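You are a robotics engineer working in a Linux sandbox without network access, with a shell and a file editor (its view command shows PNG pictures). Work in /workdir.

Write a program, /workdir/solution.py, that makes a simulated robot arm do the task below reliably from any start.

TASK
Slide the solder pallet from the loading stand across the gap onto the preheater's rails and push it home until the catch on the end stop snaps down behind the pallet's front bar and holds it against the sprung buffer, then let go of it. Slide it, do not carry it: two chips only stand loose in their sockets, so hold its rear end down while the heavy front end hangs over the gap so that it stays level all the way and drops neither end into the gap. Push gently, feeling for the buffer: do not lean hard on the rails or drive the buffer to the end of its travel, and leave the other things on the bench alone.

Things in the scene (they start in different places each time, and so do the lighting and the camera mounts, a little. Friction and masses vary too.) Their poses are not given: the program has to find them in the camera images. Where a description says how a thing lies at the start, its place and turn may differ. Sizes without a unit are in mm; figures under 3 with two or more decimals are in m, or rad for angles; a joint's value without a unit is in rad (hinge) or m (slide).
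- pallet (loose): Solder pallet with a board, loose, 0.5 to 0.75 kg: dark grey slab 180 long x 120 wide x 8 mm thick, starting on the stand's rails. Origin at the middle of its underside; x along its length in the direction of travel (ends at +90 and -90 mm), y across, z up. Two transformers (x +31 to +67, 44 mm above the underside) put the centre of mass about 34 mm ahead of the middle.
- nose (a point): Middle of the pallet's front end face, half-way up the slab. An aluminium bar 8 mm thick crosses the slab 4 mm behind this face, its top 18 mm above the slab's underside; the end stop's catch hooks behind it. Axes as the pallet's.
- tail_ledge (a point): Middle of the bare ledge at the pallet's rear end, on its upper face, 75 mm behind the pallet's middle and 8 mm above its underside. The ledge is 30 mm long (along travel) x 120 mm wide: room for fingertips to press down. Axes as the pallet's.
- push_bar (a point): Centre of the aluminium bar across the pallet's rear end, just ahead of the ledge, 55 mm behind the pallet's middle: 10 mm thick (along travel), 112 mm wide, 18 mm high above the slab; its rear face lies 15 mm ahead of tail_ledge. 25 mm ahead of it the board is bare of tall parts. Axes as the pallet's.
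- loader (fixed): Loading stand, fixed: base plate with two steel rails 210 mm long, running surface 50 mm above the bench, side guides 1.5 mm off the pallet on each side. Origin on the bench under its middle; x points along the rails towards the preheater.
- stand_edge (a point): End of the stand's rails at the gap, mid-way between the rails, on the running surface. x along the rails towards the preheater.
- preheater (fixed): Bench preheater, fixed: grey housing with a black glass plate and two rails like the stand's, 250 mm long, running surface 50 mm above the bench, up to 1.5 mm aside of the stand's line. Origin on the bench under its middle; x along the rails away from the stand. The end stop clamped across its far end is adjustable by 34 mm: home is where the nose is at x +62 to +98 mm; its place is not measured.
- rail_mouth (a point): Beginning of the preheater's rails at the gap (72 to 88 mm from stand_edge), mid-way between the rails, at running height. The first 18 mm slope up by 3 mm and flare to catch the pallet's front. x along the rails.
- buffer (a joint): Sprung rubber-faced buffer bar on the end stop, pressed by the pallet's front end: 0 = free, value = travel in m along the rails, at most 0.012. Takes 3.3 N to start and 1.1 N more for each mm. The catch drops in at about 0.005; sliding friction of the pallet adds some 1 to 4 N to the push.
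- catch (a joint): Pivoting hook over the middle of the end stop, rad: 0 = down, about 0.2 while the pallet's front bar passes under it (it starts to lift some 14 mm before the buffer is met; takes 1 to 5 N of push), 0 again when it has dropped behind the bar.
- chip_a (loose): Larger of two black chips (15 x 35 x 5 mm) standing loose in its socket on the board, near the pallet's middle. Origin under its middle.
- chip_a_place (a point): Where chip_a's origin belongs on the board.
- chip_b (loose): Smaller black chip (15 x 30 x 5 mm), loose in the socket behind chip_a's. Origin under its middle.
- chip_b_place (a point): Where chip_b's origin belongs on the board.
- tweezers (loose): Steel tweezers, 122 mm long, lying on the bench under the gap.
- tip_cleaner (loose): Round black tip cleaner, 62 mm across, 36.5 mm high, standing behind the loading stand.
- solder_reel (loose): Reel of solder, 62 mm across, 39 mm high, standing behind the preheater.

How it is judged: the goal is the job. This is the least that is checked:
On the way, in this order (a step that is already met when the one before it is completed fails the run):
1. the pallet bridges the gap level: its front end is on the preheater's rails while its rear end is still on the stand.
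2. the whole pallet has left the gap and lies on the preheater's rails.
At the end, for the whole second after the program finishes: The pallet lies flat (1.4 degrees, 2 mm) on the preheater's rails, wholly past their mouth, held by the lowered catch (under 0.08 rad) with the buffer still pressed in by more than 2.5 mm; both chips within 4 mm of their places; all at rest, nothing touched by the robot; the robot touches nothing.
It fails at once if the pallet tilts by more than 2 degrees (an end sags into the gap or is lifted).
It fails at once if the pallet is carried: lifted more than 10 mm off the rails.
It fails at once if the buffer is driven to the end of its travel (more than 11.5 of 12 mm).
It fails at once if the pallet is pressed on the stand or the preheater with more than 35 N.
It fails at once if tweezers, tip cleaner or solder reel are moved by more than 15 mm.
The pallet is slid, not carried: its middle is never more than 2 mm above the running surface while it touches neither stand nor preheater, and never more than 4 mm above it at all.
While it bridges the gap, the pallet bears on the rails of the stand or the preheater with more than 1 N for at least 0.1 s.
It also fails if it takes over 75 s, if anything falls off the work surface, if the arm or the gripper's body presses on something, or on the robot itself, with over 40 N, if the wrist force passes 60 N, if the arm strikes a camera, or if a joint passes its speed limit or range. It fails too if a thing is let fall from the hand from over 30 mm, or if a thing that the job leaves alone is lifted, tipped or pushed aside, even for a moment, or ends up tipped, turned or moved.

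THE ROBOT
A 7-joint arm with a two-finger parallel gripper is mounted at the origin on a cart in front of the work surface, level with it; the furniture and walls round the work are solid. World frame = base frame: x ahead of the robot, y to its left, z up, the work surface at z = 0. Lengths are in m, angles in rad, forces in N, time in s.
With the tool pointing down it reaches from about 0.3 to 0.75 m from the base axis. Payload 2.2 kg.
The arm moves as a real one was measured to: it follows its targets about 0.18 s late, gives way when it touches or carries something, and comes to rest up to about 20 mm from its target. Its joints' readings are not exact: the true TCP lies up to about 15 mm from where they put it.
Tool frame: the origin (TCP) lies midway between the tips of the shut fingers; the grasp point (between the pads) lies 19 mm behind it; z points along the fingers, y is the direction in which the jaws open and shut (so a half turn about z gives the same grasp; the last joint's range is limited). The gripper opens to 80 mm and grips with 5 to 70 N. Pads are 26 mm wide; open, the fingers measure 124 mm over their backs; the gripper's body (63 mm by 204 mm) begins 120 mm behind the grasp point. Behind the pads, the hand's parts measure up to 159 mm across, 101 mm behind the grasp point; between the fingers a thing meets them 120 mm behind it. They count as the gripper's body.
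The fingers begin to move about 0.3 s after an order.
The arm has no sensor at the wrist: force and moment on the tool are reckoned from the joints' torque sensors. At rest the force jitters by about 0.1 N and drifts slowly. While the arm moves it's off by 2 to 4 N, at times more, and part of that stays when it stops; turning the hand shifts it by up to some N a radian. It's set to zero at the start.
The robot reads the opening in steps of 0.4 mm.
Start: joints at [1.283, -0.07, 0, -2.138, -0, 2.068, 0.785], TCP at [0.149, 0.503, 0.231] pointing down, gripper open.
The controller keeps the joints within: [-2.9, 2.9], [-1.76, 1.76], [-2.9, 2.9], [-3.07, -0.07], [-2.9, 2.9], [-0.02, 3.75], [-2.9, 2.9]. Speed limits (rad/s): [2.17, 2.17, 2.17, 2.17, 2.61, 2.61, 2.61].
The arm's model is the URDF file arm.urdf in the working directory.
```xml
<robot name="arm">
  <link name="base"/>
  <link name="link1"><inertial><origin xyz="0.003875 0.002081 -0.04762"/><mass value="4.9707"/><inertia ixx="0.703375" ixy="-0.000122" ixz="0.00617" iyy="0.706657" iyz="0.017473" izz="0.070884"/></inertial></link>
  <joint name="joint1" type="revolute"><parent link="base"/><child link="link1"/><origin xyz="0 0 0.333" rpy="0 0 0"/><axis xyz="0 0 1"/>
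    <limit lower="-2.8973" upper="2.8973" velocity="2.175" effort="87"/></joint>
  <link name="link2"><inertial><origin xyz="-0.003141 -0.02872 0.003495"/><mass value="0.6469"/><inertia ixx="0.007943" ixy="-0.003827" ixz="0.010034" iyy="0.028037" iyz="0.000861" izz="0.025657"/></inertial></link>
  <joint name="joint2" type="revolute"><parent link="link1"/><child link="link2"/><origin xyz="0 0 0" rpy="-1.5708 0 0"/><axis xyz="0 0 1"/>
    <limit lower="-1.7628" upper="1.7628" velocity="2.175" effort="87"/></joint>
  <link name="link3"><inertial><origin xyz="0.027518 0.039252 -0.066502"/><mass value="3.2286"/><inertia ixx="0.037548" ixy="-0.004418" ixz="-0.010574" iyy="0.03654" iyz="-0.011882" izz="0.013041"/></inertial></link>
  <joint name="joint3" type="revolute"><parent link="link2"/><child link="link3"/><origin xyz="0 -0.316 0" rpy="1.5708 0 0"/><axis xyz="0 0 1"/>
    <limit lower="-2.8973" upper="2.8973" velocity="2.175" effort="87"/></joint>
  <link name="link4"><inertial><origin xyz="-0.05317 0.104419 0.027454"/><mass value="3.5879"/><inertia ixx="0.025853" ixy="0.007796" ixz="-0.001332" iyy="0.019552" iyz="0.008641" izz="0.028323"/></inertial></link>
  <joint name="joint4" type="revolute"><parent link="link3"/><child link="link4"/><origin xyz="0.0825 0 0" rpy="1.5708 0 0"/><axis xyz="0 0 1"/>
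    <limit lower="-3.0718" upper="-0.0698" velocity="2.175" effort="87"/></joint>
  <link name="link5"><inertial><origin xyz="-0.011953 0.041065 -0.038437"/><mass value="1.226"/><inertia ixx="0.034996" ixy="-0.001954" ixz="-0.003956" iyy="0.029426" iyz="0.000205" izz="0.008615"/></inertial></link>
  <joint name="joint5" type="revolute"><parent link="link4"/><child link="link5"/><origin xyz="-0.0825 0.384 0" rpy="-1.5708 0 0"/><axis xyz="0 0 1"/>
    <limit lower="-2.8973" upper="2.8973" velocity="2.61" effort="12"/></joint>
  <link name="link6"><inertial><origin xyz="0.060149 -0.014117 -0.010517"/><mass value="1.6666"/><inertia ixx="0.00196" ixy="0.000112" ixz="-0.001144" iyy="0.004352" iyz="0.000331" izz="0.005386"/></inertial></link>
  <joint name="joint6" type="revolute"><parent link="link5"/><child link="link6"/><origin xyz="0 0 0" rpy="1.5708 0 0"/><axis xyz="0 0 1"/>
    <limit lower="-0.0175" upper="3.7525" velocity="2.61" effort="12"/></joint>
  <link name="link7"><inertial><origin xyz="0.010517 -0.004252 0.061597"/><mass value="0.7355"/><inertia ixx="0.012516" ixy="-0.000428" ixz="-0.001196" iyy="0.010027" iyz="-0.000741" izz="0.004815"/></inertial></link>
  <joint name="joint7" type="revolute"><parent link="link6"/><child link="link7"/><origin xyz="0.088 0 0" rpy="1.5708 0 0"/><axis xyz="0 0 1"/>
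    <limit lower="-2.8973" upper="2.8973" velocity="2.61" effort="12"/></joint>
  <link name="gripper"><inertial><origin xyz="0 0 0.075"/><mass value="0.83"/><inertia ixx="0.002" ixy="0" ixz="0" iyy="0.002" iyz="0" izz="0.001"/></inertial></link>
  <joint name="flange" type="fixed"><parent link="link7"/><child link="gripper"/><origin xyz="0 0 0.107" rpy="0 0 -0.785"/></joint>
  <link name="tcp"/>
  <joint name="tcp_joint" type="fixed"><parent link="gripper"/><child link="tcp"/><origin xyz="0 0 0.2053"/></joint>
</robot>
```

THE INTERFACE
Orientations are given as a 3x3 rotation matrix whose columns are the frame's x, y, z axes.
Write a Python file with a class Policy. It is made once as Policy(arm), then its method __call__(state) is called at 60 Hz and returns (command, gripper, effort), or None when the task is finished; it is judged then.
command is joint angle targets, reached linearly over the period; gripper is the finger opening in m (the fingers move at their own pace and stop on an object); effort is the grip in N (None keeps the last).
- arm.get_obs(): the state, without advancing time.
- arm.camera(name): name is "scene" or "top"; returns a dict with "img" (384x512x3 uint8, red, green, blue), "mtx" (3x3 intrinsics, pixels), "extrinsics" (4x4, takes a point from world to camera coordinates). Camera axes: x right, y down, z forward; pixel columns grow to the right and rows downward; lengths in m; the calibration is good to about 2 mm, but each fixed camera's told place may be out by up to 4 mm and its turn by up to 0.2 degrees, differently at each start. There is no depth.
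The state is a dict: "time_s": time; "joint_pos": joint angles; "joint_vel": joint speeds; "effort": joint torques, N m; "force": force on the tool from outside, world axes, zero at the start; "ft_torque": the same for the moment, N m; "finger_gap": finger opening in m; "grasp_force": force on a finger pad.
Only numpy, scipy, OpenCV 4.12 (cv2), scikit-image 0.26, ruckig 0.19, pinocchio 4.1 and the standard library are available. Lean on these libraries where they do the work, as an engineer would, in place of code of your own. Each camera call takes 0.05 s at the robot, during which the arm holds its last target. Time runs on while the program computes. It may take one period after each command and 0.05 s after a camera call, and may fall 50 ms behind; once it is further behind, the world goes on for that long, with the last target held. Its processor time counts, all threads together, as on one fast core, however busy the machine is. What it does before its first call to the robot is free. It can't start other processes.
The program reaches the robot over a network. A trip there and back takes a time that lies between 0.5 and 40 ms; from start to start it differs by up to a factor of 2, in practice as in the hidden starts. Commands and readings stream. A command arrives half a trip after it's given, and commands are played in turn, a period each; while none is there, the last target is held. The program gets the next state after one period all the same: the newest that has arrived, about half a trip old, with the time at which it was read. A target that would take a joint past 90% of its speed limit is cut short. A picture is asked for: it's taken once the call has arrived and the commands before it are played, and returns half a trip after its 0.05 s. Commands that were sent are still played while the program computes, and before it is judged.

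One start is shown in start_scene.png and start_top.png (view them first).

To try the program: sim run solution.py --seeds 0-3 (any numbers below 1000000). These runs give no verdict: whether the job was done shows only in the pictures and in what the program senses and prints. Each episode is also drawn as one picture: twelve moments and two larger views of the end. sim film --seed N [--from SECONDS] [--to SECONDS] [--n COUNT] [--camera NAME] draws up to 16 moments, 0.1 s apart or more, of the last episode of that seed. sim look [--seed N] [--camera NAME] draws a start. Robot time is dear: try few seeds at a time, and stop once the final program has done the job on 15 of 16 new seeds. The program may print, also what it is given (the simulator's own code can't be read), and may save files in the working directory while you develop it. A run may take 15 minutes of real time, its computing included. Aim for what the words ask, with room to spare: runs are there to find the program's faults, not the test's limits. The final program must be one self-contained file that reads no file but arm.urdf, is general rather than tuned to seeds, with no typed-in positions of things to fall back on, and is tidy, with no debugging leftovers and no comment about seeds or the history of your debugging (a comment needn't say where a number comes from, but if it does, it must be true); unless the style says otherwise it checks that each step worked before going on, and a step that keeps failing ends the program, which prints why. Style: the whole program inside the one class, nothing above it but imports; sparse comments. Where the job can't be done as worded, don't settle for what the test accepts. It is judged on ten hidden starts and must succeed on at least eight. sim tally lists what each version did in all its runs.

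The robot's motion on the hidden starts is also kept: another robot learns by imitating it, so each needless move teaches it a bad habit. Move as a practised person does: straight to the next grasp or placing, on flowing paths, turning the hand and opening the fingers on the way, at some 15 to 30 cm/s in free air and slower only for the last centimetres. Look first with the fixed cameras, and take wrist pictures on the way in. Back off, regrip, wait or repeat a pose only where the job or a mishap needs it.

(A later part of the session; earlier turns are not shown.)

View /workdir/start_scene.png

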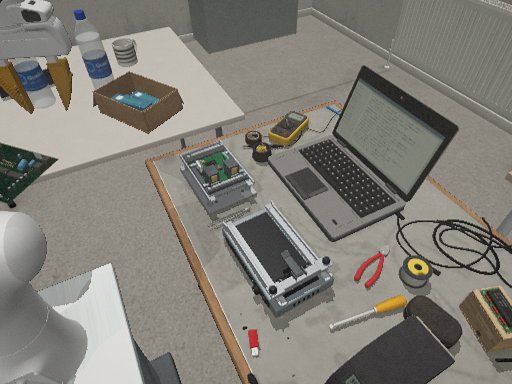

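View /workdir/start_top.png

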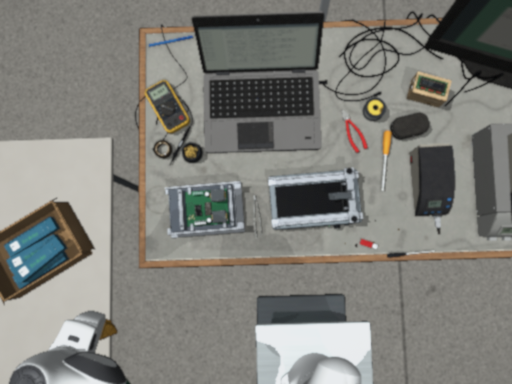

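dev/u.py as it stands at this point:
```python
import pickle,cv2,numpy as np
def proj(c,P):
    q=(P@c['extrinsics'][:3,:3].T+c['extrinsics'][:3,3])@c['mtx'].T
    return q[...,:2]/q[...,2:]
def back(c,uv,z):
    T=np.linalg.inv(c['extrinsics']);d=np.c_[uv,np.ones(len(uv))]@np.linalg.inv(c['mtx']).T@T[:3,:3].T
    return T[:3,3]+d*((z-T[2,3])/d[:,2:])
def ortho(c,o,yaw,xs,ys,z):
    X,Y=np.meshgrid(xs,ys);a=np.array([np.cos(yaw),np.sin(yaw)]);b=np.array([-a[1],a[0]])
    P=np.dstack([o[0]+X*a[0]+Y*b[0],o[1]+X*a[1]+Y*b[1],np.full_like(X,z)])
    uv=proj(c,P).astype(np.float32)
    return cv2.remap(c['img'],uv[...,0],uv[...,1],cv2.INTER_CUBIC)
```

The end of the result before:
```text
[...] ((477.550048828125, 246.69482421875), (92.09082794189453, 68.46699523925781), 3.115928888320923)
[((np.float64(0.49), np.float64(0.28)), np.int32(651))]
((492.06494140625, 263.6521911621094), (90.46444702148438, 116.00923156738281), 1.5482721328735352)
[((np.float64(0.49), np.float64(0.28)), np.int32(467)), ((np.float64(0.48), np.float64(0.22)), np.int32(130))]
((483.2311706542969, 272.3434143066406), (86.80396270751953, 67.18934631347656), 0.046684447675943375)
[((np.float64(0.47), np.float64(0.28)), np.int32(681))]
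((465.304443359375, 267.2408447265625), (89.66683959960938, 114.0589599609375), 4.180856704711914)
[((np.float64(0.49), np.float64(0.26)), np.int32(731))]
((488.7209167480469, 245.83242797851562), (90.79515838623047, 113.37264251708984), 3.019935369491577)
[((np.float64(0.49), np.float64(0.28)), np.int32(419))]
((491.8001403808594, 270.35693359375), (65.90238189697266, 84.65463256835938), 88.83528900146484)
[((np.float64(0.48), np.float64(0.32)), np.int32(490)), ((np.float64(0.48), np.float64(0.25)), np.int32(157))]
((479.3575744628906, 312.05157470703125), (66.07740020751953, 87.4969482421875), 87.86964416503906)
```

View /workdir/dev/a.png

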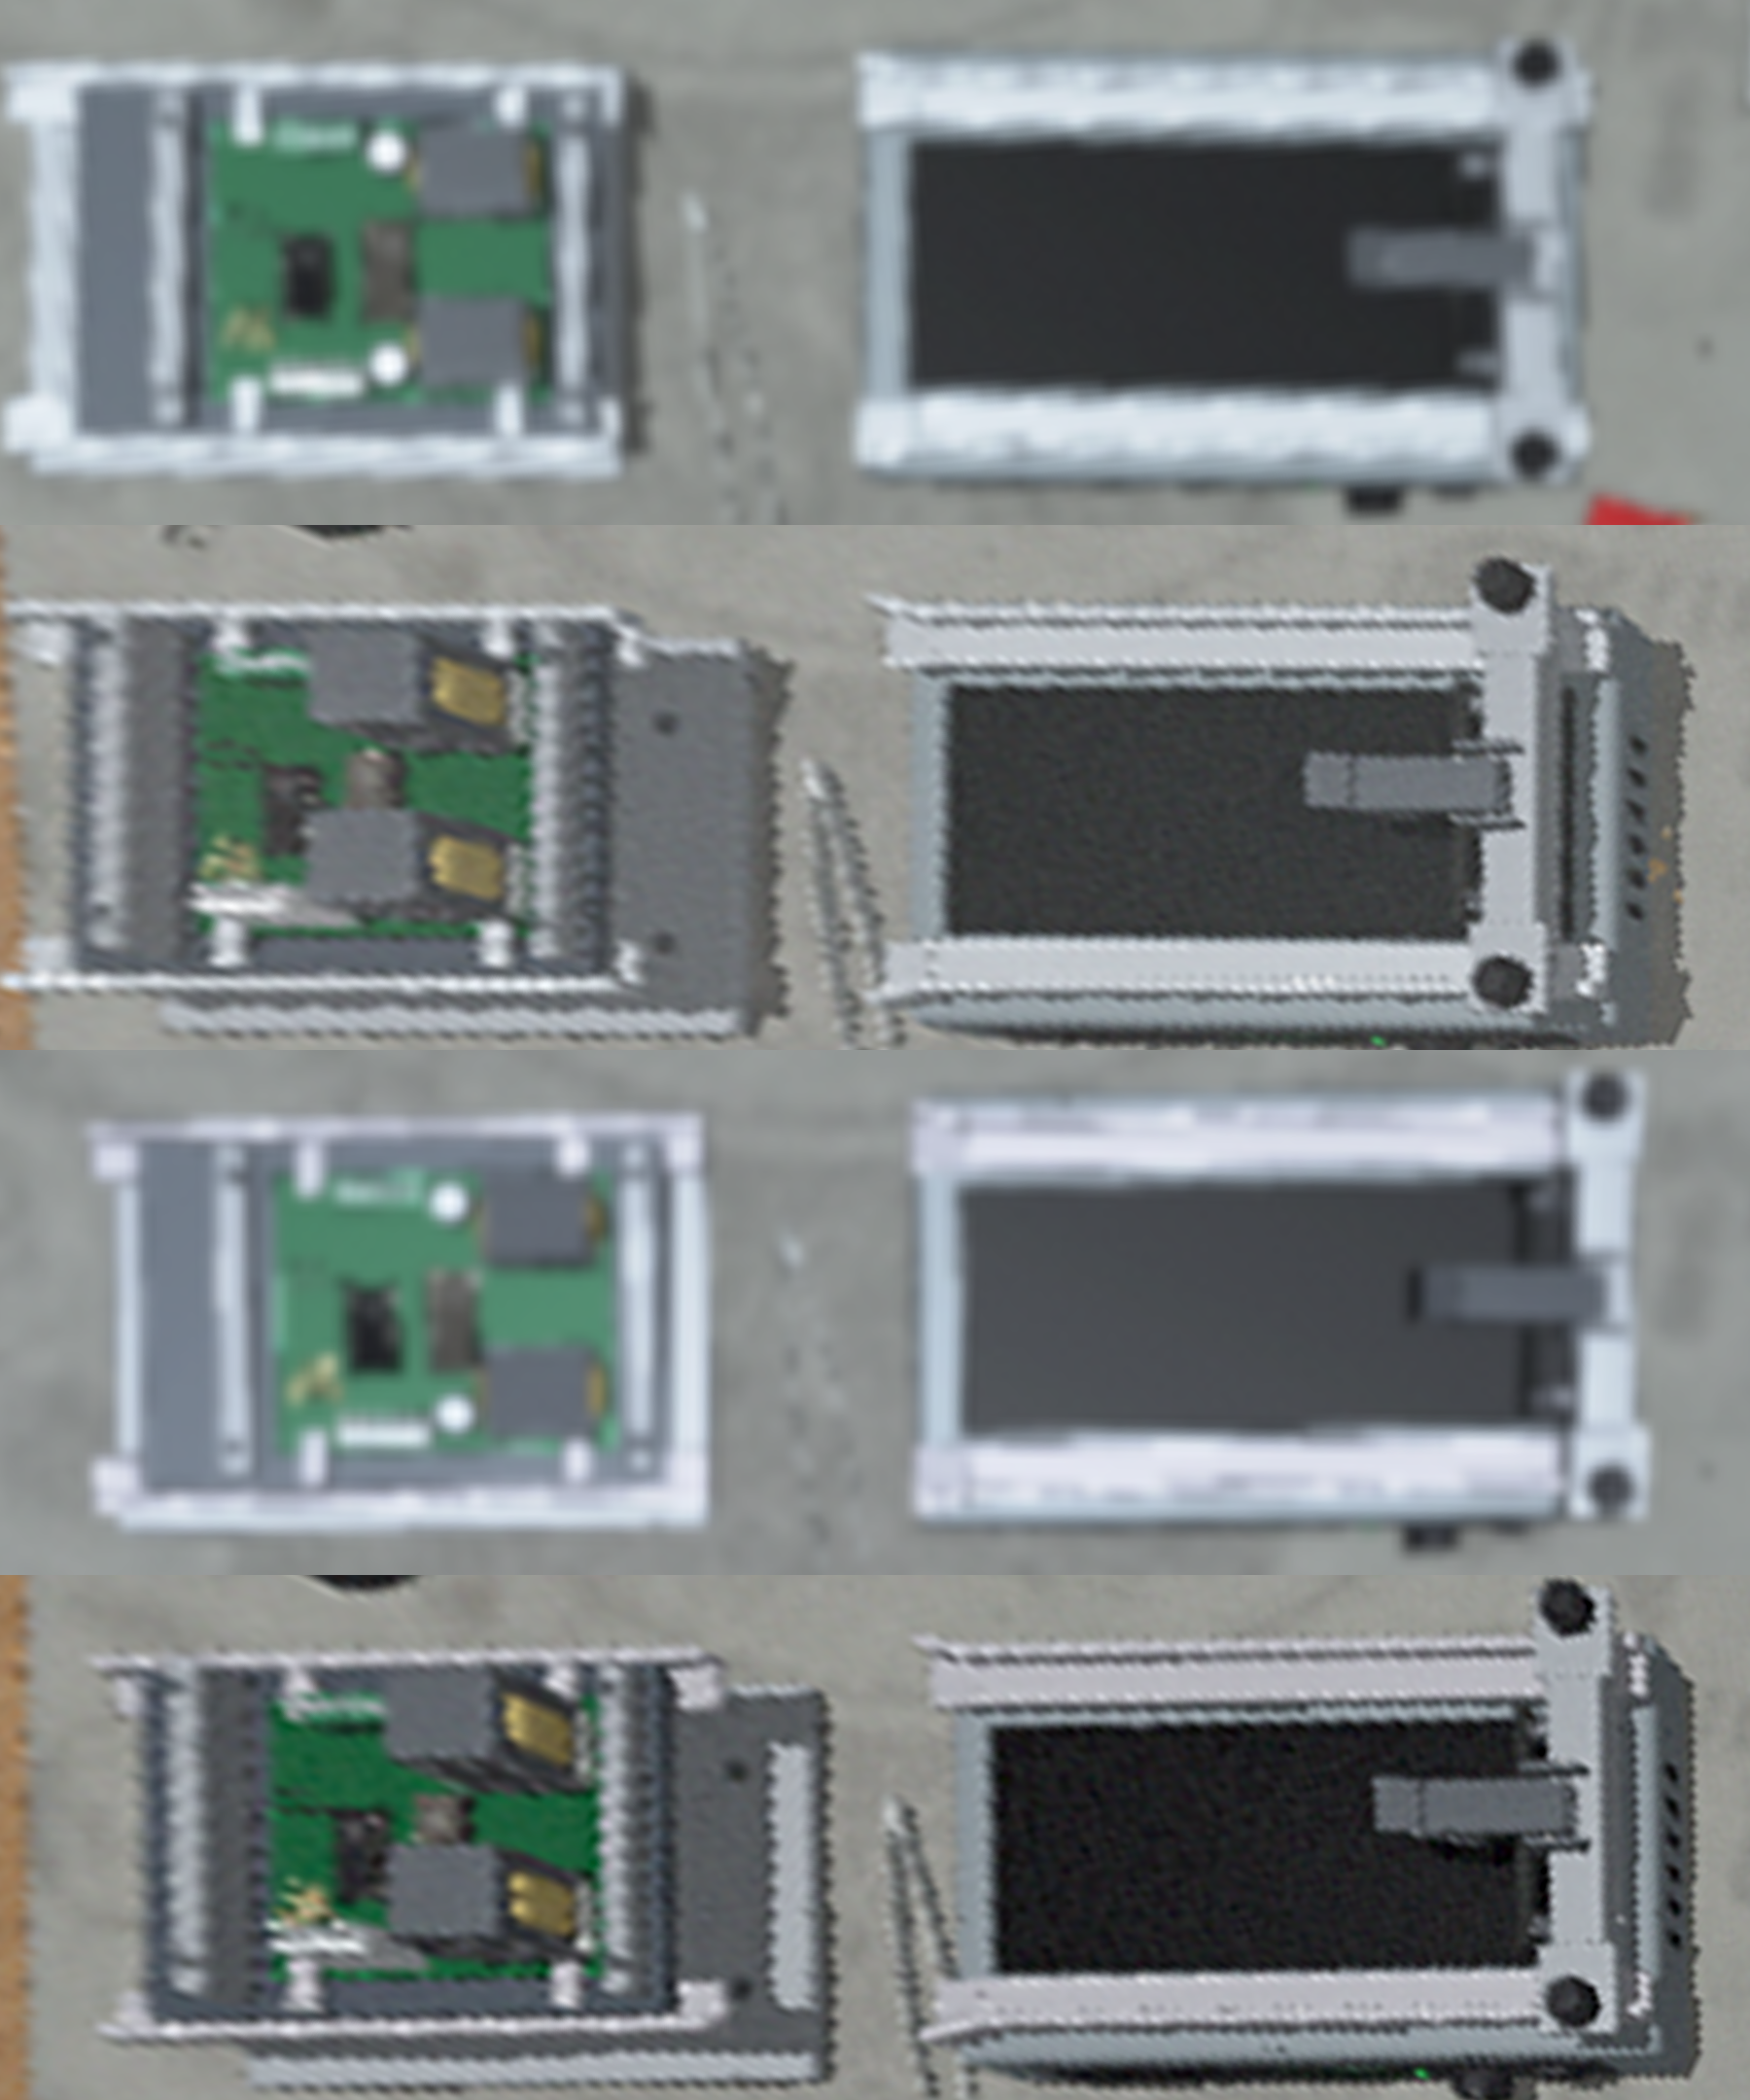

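```bash
cd /workdir; cat > dev/e1.py <<'E'
import numpy as np, pickle, pinocchio as pin
class Policy:
    def __init__(s, arm):
        s.arm=arm;s.m=pin.buildModelFromUrdf('arm.urdf');s.d=s.m.createData();s.f=s.m.getFrameId('tcp');s.g=s.run();s.log=[];s.pics=[]
    def fk(s,q):
        pin.framesForwardKinematics(s.m,s.d,q);return s.d.oMf[s.f].copy()
    def ik(s,p,R):
        q=s.q.copy()
        for _ in range(3):
            T=s.fk(q);J=pin.computeFrameJacobian(s.m,s.d,q,s.f,pin.LOCAL_WORLD_ALIGNED)
            e=np.r_[p-T.translation,pin.log3(R@T.rotation.T)]
            q+=np.linalg.solve(np.vstack([J,np.eye(7)[2]]),np.r_[e,-q[2]])
        s.q=q;return q
    def move(s,p,R,T,lin=False):
        A=s.fk(s.q);w=pin.log3(R@A.rotation.T);n=int(T*60)
        for i in range(1,n+1):
            u=i/n
            if not lin:u=u**3*(10-15*u+6*u*u)
            yield s.ik(A.translation+u*(p-A.translation),pin.exp3(w*u)@A.rotation)
    def wait(s,T):
        for i in range(int(T*60)): yield s.q
    def pic(s): s.pics.append((s.st,{n:s.arm.camera(n) for n in('scene','top')}))
    def run(s):
        s.q=s.st['joint_pos'].copy()
        R0=np.array([[0,1,0],[1,0,0],[0,0,-1.]]);R=pin.exp3(np.array([-.26,0,0]))@R0
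        yield from s.move(np.array([.5,.365,.125]),R,2)
        yield from s.wait(1);s.pic()
        yield from s.move(np.array([.5,.365,.095]),R0,1.5)
        yield from s.wait(1);s.pic()
        yield from s.move(np.array([.5,.365,.135]),R0,1)
        yield from s.move(np.array([.48,.065,.135]),R0,5,True)
        yield from s.move(np.array([.478,.025,.135]),R0,3,True)
        yield from s.wait(1);s.pic()
    def __call__(s, st):
        s.st=st;q=next(s.g,None)
        if q is None:
            pickle.dump((s.log,s.pics),open('/workdir/dev/e1.pkl','wb'));return None
        s.log.append((st,q.copy()));return q,.04,20
E
sim run dev/e1.py --seeds 0; cat > dev/a1.py <<'E'
from u import *
import pinocchio as pin
log,pics=pickle.load(open('dev/e1.pkl','rb'))
def crop(c,p,w,h,k):
    u,v=proj(c,np.array(p));im=cv2.getRectSubPix(c['img'],(w,h),(float(u),float(v)))
    return cv2.resize(im,None,fx=k,fy=k,interpolation=cv2.INTER_CUBIC)[...,::-1]
m=pin.buildModelFromUrdf('arm.urdf');d=m.createData();f=m.getFrameId('tcp')
def fk(q):
    pin.framesForwardKinematics(m,d,q);return d.oMf[f].translation.copy()
cv2.imwrite('dev/a.png',np.vstack([np.hstack([crop(p[n],fk(st['joint_pos']),120,120,5) for st,p in pics]) for n in('scene','top')]))
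np.set_printoptions(precision=1,suppress=True,linewidth=200)
for st,q in log[::15]:
    print('%.2f'%st['time_s'],fk(q)*1e3,(fk(st['joint_pos'])-fk(q))*1e3,st['force'],(st['joint_pos']-q)*1e3,st['effort']-pin.computeGeneralizedGravity(m,d,st['joint_pos']))
E
python dev/a1.py; python -c "import matplotlib"
```

View /workdir/dev/a.png

```text
seed 0: ran (17.27 s)
  peaks (forces smoothed over 0.04 s; joint_speed as a share of its limit): {'wrist_N': 1.0, 'joint_speed': 0.27}
seed 0 drawn, picture: /workdir/pics/film_9_0.png
1 run
0.00 [148.9 503.1 228.8] [-0.  0.  0.] [0. 0. 0.] [-0. -0.  0. -0.  0.  0.  0.] [-0.  -0.7 -0.   0.4  0.   0.1  0. ]
0.24 [155.7 500.5 226.8] [-6.8  2.5  1.1] [-0.4 -0.1 -0.1] [13.3 -2.5  0.  -0.7  1.   1.4 18.4] [-0.7 -0.5 -0.5  0.4 -0.1  0.1 -0. ]
0.49 [188.4 487.6 217.1] [-34.5  13.1   7.5] [-1.8 -0.5 -0.5] [ 67.7 -20.5  -0.8  -8.6   8.2   8.1  98.9] [-3.1 -0.4 -2.4  0.8 -0.6  0.2 -0.5]
0.74 [250.4 463.2 198.8] [-61.4  22.8  14.9] [-0.9  1.3 -1.3] [113.2 -63.3  -1.8 -44.4  29.4  21.2 159.7] [-2.9 -0.4 -2.3  1.4 -0.9 -0.3 -0.6]
0.99 [329.9 431.9 175.3] [-75.6  24.2  17.8] [ 0.4  1.  -1.2] [ 126.  -120.    -4.2 -112.4   49.3   40.3  175.9] [-1.8 -0.  -1.3  1.9 -0.8 -0.7 -0.6]
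1.24 [408.2 401.1 152.2] [-73.5  23.3  17.3] [-0.7  0.1 -1.1] [ 107.8 -148.7   -6.2 -162.1   58.4   61.1  154. ] [-1.6 -0.7 -1.1  2.4 -1.  -0.5 -0.5]
1.49 [466.7 378.1 134.9] [-56.4  16.   11. ] [-0.5  0.4 -1.8] [  71.  -131.1   -7.5 -164.1   50.3   66.7  110.9] [-1.  -2.  -0.5  2.6 -1.  -0.6 -0.5]
1.74 [495.4 366.8 126.4] [-30.2   6.6   1. ] [ 0.4  0.9 -2.8] [  32.9  -75.8   -7.6 -113.1   32.    57.1   62.7] [-0.3 -3.3  0.1  2.6 -1.  -0.8 -0.6]
1.99 [500. 365. 125.] [-9.   1.2 -6.6] [ 0.4  1.3 -3. ] [  9.5 -21.   -7.6 -50.1  17.1  40.4  27.8] [-0.7 -3.4 -0.1  2.5 -1.1 -0.9 -0.6]
2.24 [500. 365. 125.] [-4.7  2.  -6.9] [-1.3  1.8 -3.6] [  7.5  -7.7  -7.6 -30.1  14.6  32.2  21.6] [-1.7 -3.1 -1.   3.  -1.4 -0.7 -0.6]
2.49 [500. 365. 125.] [-4.3  2.3 -6. ] [-1.4  1.7 -3.9] [  7.5  -7.7  -7.6 -27.8  14.5  30.3  21. ] [-1.7 -3.2 -1.   3.2 -1.4 -0.7 -0.6]
2.74 [500. 365. 125.] [-4.3  2.2 -6. ] [-1.3  1.6 -3.9] [  7.5  -7.7  -7.6 -27.8  14.5  30.2  20.9] [-1.7 -3.2 -1.   3.1 -1.3 -0.7 -0.6]
2.99 [500. 365. 125.] [-4.3  2.2 -6. ] [-1.2  1.6 -3.9] [  7.5  -7.7  -7.6 -27.8  14.5  30.2  20.9] [-1.6 -3.2 -1.   3.1 -1.3 -0.7 -0.6]
3.39 [500.  365.  123.7] [-4.3  2.2 -4.7] [-1.   1.6 -3.8] [ 11.3  -1.9  -7.6 -15.4   7.6  15.2  25.9] [-1.7 -3.2 -1.   3.  -1.2 -0.6 -0.6]
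3.64 [500.  365.  118.2] [-4.   1.8  0.8] [-1.4  1.6 -4.2] [ 26.9  22.1  -7.6  37.3 -23.9 -49.9  47. ] [-2.9 -3.6 -1.7  1.8 -0.3  0.5 -0.6]
3.89 [500.  365.  109.4] [3.2 3.1 4.2] [-1.5  0.8 -2.3] [  38.1   55.    -7.6  100.9  -65.2 -105.6   72.4] [-2.6 -4.3 -1.4  0.5  0.6  0.8 -0.6]
4.14 [500.  365.  100.8] [ 7.2  4.3 -1.3] [-1.8  1.6 -1.3] [ 33.9  68.   -7.6 110.9 -73.  -99.7  80. ] [-2.5 -4.3 -1.5  0.5  0.4  0.6 -0.6]
4.39 [500.  365.   95.9] [ 7.1  3.1 -4.1] [-2.   0.9 -2.4] [ 22.6  53.6  -7.6  79.7 -54.5 -63.3  63.3] [-2.  -4.5 -1.1  1.3  0.5  0.9 -0.5]
4.64 [500. 365.  95.] [ 5.4  1.7 -7. ] [-2.1  0.4 -1.4] [ 13.3  38.7  -7.6  44.7 -27.4 -25.5  37.9] [-1.8 -4.  -0.9  1.2  0.5  1.  -0.5]
4.89 [500. 365.  95.] [ 4.1  1.3 -7.4] [-2.1  0.8 -1.4] [ 12.2  33.5  -7.6  34.5 -21.8 -16.9  33.2] [-2.1 -3.9 -1.   0.9  0.6  0.9 -0.5]
5.14 [500. 365.  95.] [ 4.1  1.3 -7.2] [-2.2  0.7 -1.5] [ 12.2  32.7  -7.6  33.9 -21.6 -16.8  33.2] [-2.1 -4.1 -1.   1.   0.6  1.  -0.5]
5.39 [500. 365.  95.] [ 4.   1.2 -7.2] [-2.2  0.6 -1.4] [ 12.2  32.7  -7.6  33.8 -21.6 -16.7  33.2] [-2.1 -4.  -1.1  0.9  0.6  1.  -0.5]
5.64 [500. 365.  95.] [ 4.   1.2 -7.2] [-2.2  0.6 -1.4] [ 12.2  32.7  -7.6  33.8 -21.6 -16.7  33.2] [-2.1 -4.1 -1.1  1.   0.6  1.  -0.5]
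6.05 [500.  365.   99.9] [  4.1   1.3 -12. ] [-2.3  0.7 -1.5] [ 12.2  39.9  -7.6  30.9 -21.6  -6.5  33.2] [-2.1 -4.4 -1.1  1.2  0.6  1.  -0.5]
6.30 [500.  365.  116.2] [  5.5   2.4 -23.7] [-2.   0.8 -2.3] [ 12.2  55.8  -7.6  19.7 -21.6  28.2  33.2] [-2.1 -5.3 -1.   1.9  0.6  0.2 -0.5]
6.55 [500.  365.  131.5] [  7.1   3.5 -23.3] [-2.   0.6 -1. ] [ 12.2  49.4  -7.6   7.3 -21.6  47.3  33.1] [-2.  -4.  -1.   2.   0.6 -0.2 -0.5]
6.80 [499.9 364.  135. ] [  5.5   3.2 -10.7] [-2.9  1.7 -1. ] [ 13.5  26.1  -7.6   6.9 -21.3  26.7  34. ] [-2.8 -2.9 -1.8  1.7  0.3 -0.2 -0.6]
7.05 [498.9 349.  135. ] [ 6.8 16.7 -7.4] [-3.1  2.1 -1.2] [ 30.3  46.4  -7.6  46.  -21.2   8.2  49.5] [-4.  -3.9 -2.8  0.7  0.3 -0.2 -0.6]
7.30 [497.9 334.  135. ] [ 9.6 18.4 -8.7] [-1.5  1.3 -1.5] [ 30.7  61.7  -7.6  65.9 -21.2  -3.6  50.2] [-2.3 -4.3 -1.3  0.7  0.5  0.1 -0.5]
7.55 [496.9 319.  135. ] [ 8.8 16.4 -7.8] [-0.5  1.5 -1.3] [ 29.7  61.1  -7.6  68.2 -21.2 -14.5  49.6] [-2.  -3.6 -1.   0.1  0.5  0.1 -0.6]
7.80 [495.9 304.  135. ] [ 6.8 15.4 -6.9] [-0.1  2.3 -1.7] [ 31.   58.9  -7.6  68.3 -21.2 -24.7  50.6] [-2.3 -3.7 -1.3 -0.   0.5  0.3 -0.6]
8.05 [494.9 289.  135. ] [ 6.2 15.  -6.8] [-0.1  1.8 -0.8] [ 31.6  58.1  -7.6  67.2 -21.2 -27.3  51.2] [-2.  -3.1 -1.  -0.3  0.5  0.3 -0.6]
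8.30 [493.9 274.  135. ] [ 6.1 14.8 -6.9] [-1.6  1.   0.1] [ 32.2  57.5  -7.6  65.1 -21.2 -26.3  51.8] [-2.2 -2.9 -1.2  0.1  0.5  0.8 -0.5]
8.55 [492.9 259.  135. ] [ 5.9 14.7 -6.9] [-1.6  1.3  0.1] [ 32.9  56.6  -7.6  63.1 -21.2 -25.5  52.5] [-2.2 -2.9 -1.3  0.1  0.4  0.8 -0.6]
8.80 [491.9 244.  135. ] [ 5.8 14.5 -6.8] [-1.4  0.9 -0.6] [ 33.6  55.7  -7.6  61.  -21.2 -24.8  53.2] [-2.  -3.3 -1.   0.4  0.5  0.8 -0.5]
9.05 [490.9 229.  135. ] [ 5.6 14.4 -6.8] [-3.  -0.2 -0.8] [ 34.2  54.8  -7.6  59.  -21.2 -24.   53.8] [-1.9 -3.7 -0.9  1.4  0.6  1.3 -0.5]
9.30 [489.9 214.  135. ] [ 5.5 14.3 -6.7] [-2.3  0.2  0.5] [ 34.9  53.8  -7.6  57.  -21.2 -23.3  54.5] [-1.8 -2.8 -0.9  0.5  0.6  1.1 -0.5]
9.55 [488.9 199.  135. ] [ 5.3 14.1 -6.7] [-1.8  0.1 -0.9] [ 35.5  52.9  -7.6  55.1 -21.2 -22.6  55.2] [-1.7 -3.5 -0.7  0.9  0.7  1.1 -0.5]
9.80 [487.9 184.  135. ] [ 5.2 14.  -6.6] [-1.9 -1.1 -0.4] [ 36.2  51.9  -7.6  53.2 -21.2 -21.9  55.8] [-1.1 -3.3 -0.1  0.9  0.9  1.2 -0.4]
10.05 [486.9 169.  135. ] [ 5.  13.9 -6.6] [-2.8 -0.4  0.3] [ 36.8  51.   -7.6  51.3 -21.2 -21.3  56.4] [-1.6 -3.  -0.6  1.   0.7  1.3 -0.5]
10.30 [485.9 154.  135. ] [ 4.9 13.8 -6.5] [-1.1 -0.4  0.1] [ 37.4  49.9  -7.6  49.4 -21.2 -20.7  57. ] [-1.2 -2.8 -0.3  0.3  0.8  0.9 -0.5]
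10.55 [484.9 139.  135. ] [ 4.7 13.7 -6.5] [-2.1  1.  -0.2] [ 38.   48.8  -7.6  47.6 -21.2 -20.2  57.6] [-2.  -3.  -1.   0.7  0.5  1.1 -0.5]
10.80 [483.9 124.  135. ] [ 4.5 13.6 -6.4] [-1.8  0.8  0.6] [ 38.6  47.7  -7.6  45.7 -21.2 -19.7  58.2] [-1.9 -2.6 -0.9  0.3  0.5  0.9 -0.5]
11.05 [482.9 109.  135. ] [ 4.4 13.5 -6.4] [-1.5  1.  -0.7] [ 39.1  46.6  -7.6  43.9 -21.2 -19.2  58.7] [-1.8 -3.1 -0.9  0.7  0.5  0.9 -0.5]
11.30 [481.9  94.  135. ] [ 4.2 13.4 -6.4] [-3.5  0.4 -1.6] [ 39.6  45.4  -7.6  42.1 -21.2 -18.8  59.2] [-1.8 -3.9 -0.9  2.   0.6  1.6 -0.5]
11.55 [480.9  79.  135. ] [ 4.1 13.3 -6.3] [-2.7  1.3 -1.6] [ 40.   44.1  -7.6  40.3 -21.2 -18.3  59.6] [-2.  -3.7 -1.1  1.6  0.5  1.3 -0.5]
11.80 [480.   64.8 135. ] [ 3.9 12.4 -6.3] [-1.2  1.1 -1.2] [ 38.9  42.4  -7.6  37.9 -21.2 -17.9  58.5] [-1.8 -3.3 -0.8  0.8  0.6  0.9 -0.5]
12.05 [479.8  61.4 135. ] [ 3.   2.7 -6.2] [-0.9  0.1 -2. ] [ 19.6  35.8  -7.6  30.1 -21.2 -16.6  39.8] [-0.7 -3.5  0.   0.9  0.7  0.9 -0.5]
12.30 [479.7  58.1 135. ] [ 2.6  3.2 -6.1] [-1.   1.  -1.7] [ 20.7  34.4  -7.6  28.6 -21.2 -16.2  40.4] [-1.7 -3.4 -0.7  0.9  0.6  0.9 -0.5]
12.55 [479.5  54.8 135. ] [ 2.5  3.6 -6.2] [-0.7  1.1 -1.3] [ 21.7  34.6  -7.6  28.5 -21.2 -16.   41.1] [-1.7 -3.2 -0.7  0.6  0.6  0.8 -0.6]
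12.80 [479.3  51.4 135. ] [ 2.5  3.4 -6.2] [-0.3  1.7 -1.4] [ 21.3  34.7  -7.6  28.5 -21.2 -16.   40.7] [-1.9 -3.2 -0.9  0.4  0.5  0.7 -0.6]
13.05 [479.2  48.1 135. ] [ 2.5  3.4 -6.2] [-0.1  0.9 -1. ] [ 21.4  34.5  -7.6  28.4 -21.2 -16.   40.8] [-1.6 -3.  -0.6  0.2  0.6  0.6 -0.6]
13.30 [479.   44.8 135. ] [ 2.5  3.4 -6.1] [-0.6  0.3 -1. ] [ 21.4  34.5  -7.6  28.3 -21.2 -16.   40.9] [-1.3 -3.1 -0.3  0.5  0.7  0.8 -0.5]
13.55 [478.8  41.4 135. ] [ 2.5  3.4 -6.1] [-1.8  1.2 -0.7] [ 21.5  34.4  -7.6  28.2 -21.2 -16.   40.9] [-1.8 -3.1 -0.8  0.9  0.6  1.1 -0.5]
13.80 [478.7  38.1 135. ] [ 2.5  3.4 -6.1] [-1.1  0.6 -0.8] [ 21.5  34.3  -7.6  28.  -21.2 -16.   40.9] [-1.5 -3.1 -0.5  0.7  0.7  0.9 -0.5]
14.05 [478.5  34.8 135. ] [ 2.5  3.4 -6.1] [-2.   1.4 -0.5] [ 21.5  34.2  -7.6  27.9 -21.2 -16.   40.9] [-1.8 -3.1 -0.9  0.9  0.5  1.1 -0.6]
14.30 [478.3  31.4 135. ] [ 2.4  3.4 -6.1] [-2.4  1.2 -0.3] [ 21.5  34.1  -7.6  27.8 -21.2 -16.   40.9] [-1.8 -3.1 -0.8  1.1  0.5  1.3 -0.5]
14.55 [478.2  28.1 135. ] [ 2.4  3.4 -6.1] [-2.5  0.6 -0.3] [ 21.5  34.1  -7.6  27.7 -21.2 -16.   40.9] [-1.5 -3.1 -0.5  1.1  0.7  1.3 -0.5]
14.80 [478.  25. 135.] [ 2.4  3.1 -6.1] [-2.1  0.6 -0.9] [ 21.1  33.9  -7.6  27.5 -21.2 -15.9  40.5] [-1.5 -3.3 -0.5  1.2  0.7  1.2 -0.5]
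15.05 [478.  25. 135.] [ 2.2  0.4 -6.1] [-2.1  0.3 -0.7] [ 15.4  33.   -7.6  26.5 -21.2 -15.8  35. ] [-1.2 -3.2 -0.3  1.1  0.7  1.2 -0.5]
15.30 [478.  25. 135.] [ 2.2  0.2 -6.1] [-2.1  0.4 -0.7] [ 15.1  32.8  -7.6  26.3 -21.2 -15.8  34.7] [-1.3 -3.2 -0.3  1.1  0.7  1.2 -0.5]
15.55 [478.  25. 135.] [ 2.2  0.2 -6.1] [-2.2  0.3 -0.7] [ 15.1  32.8  -7.6  26.3 -21.2 -15.8  34.7] [-1.3 -3.2 -0.3  1.2  0.7  1.3 -0.5]
Traceback (most recent call last):
  File "<string>", line 1, in <module>
    import matplotlib
ModuleNotFoundError: No module named 'matplotlib'
```

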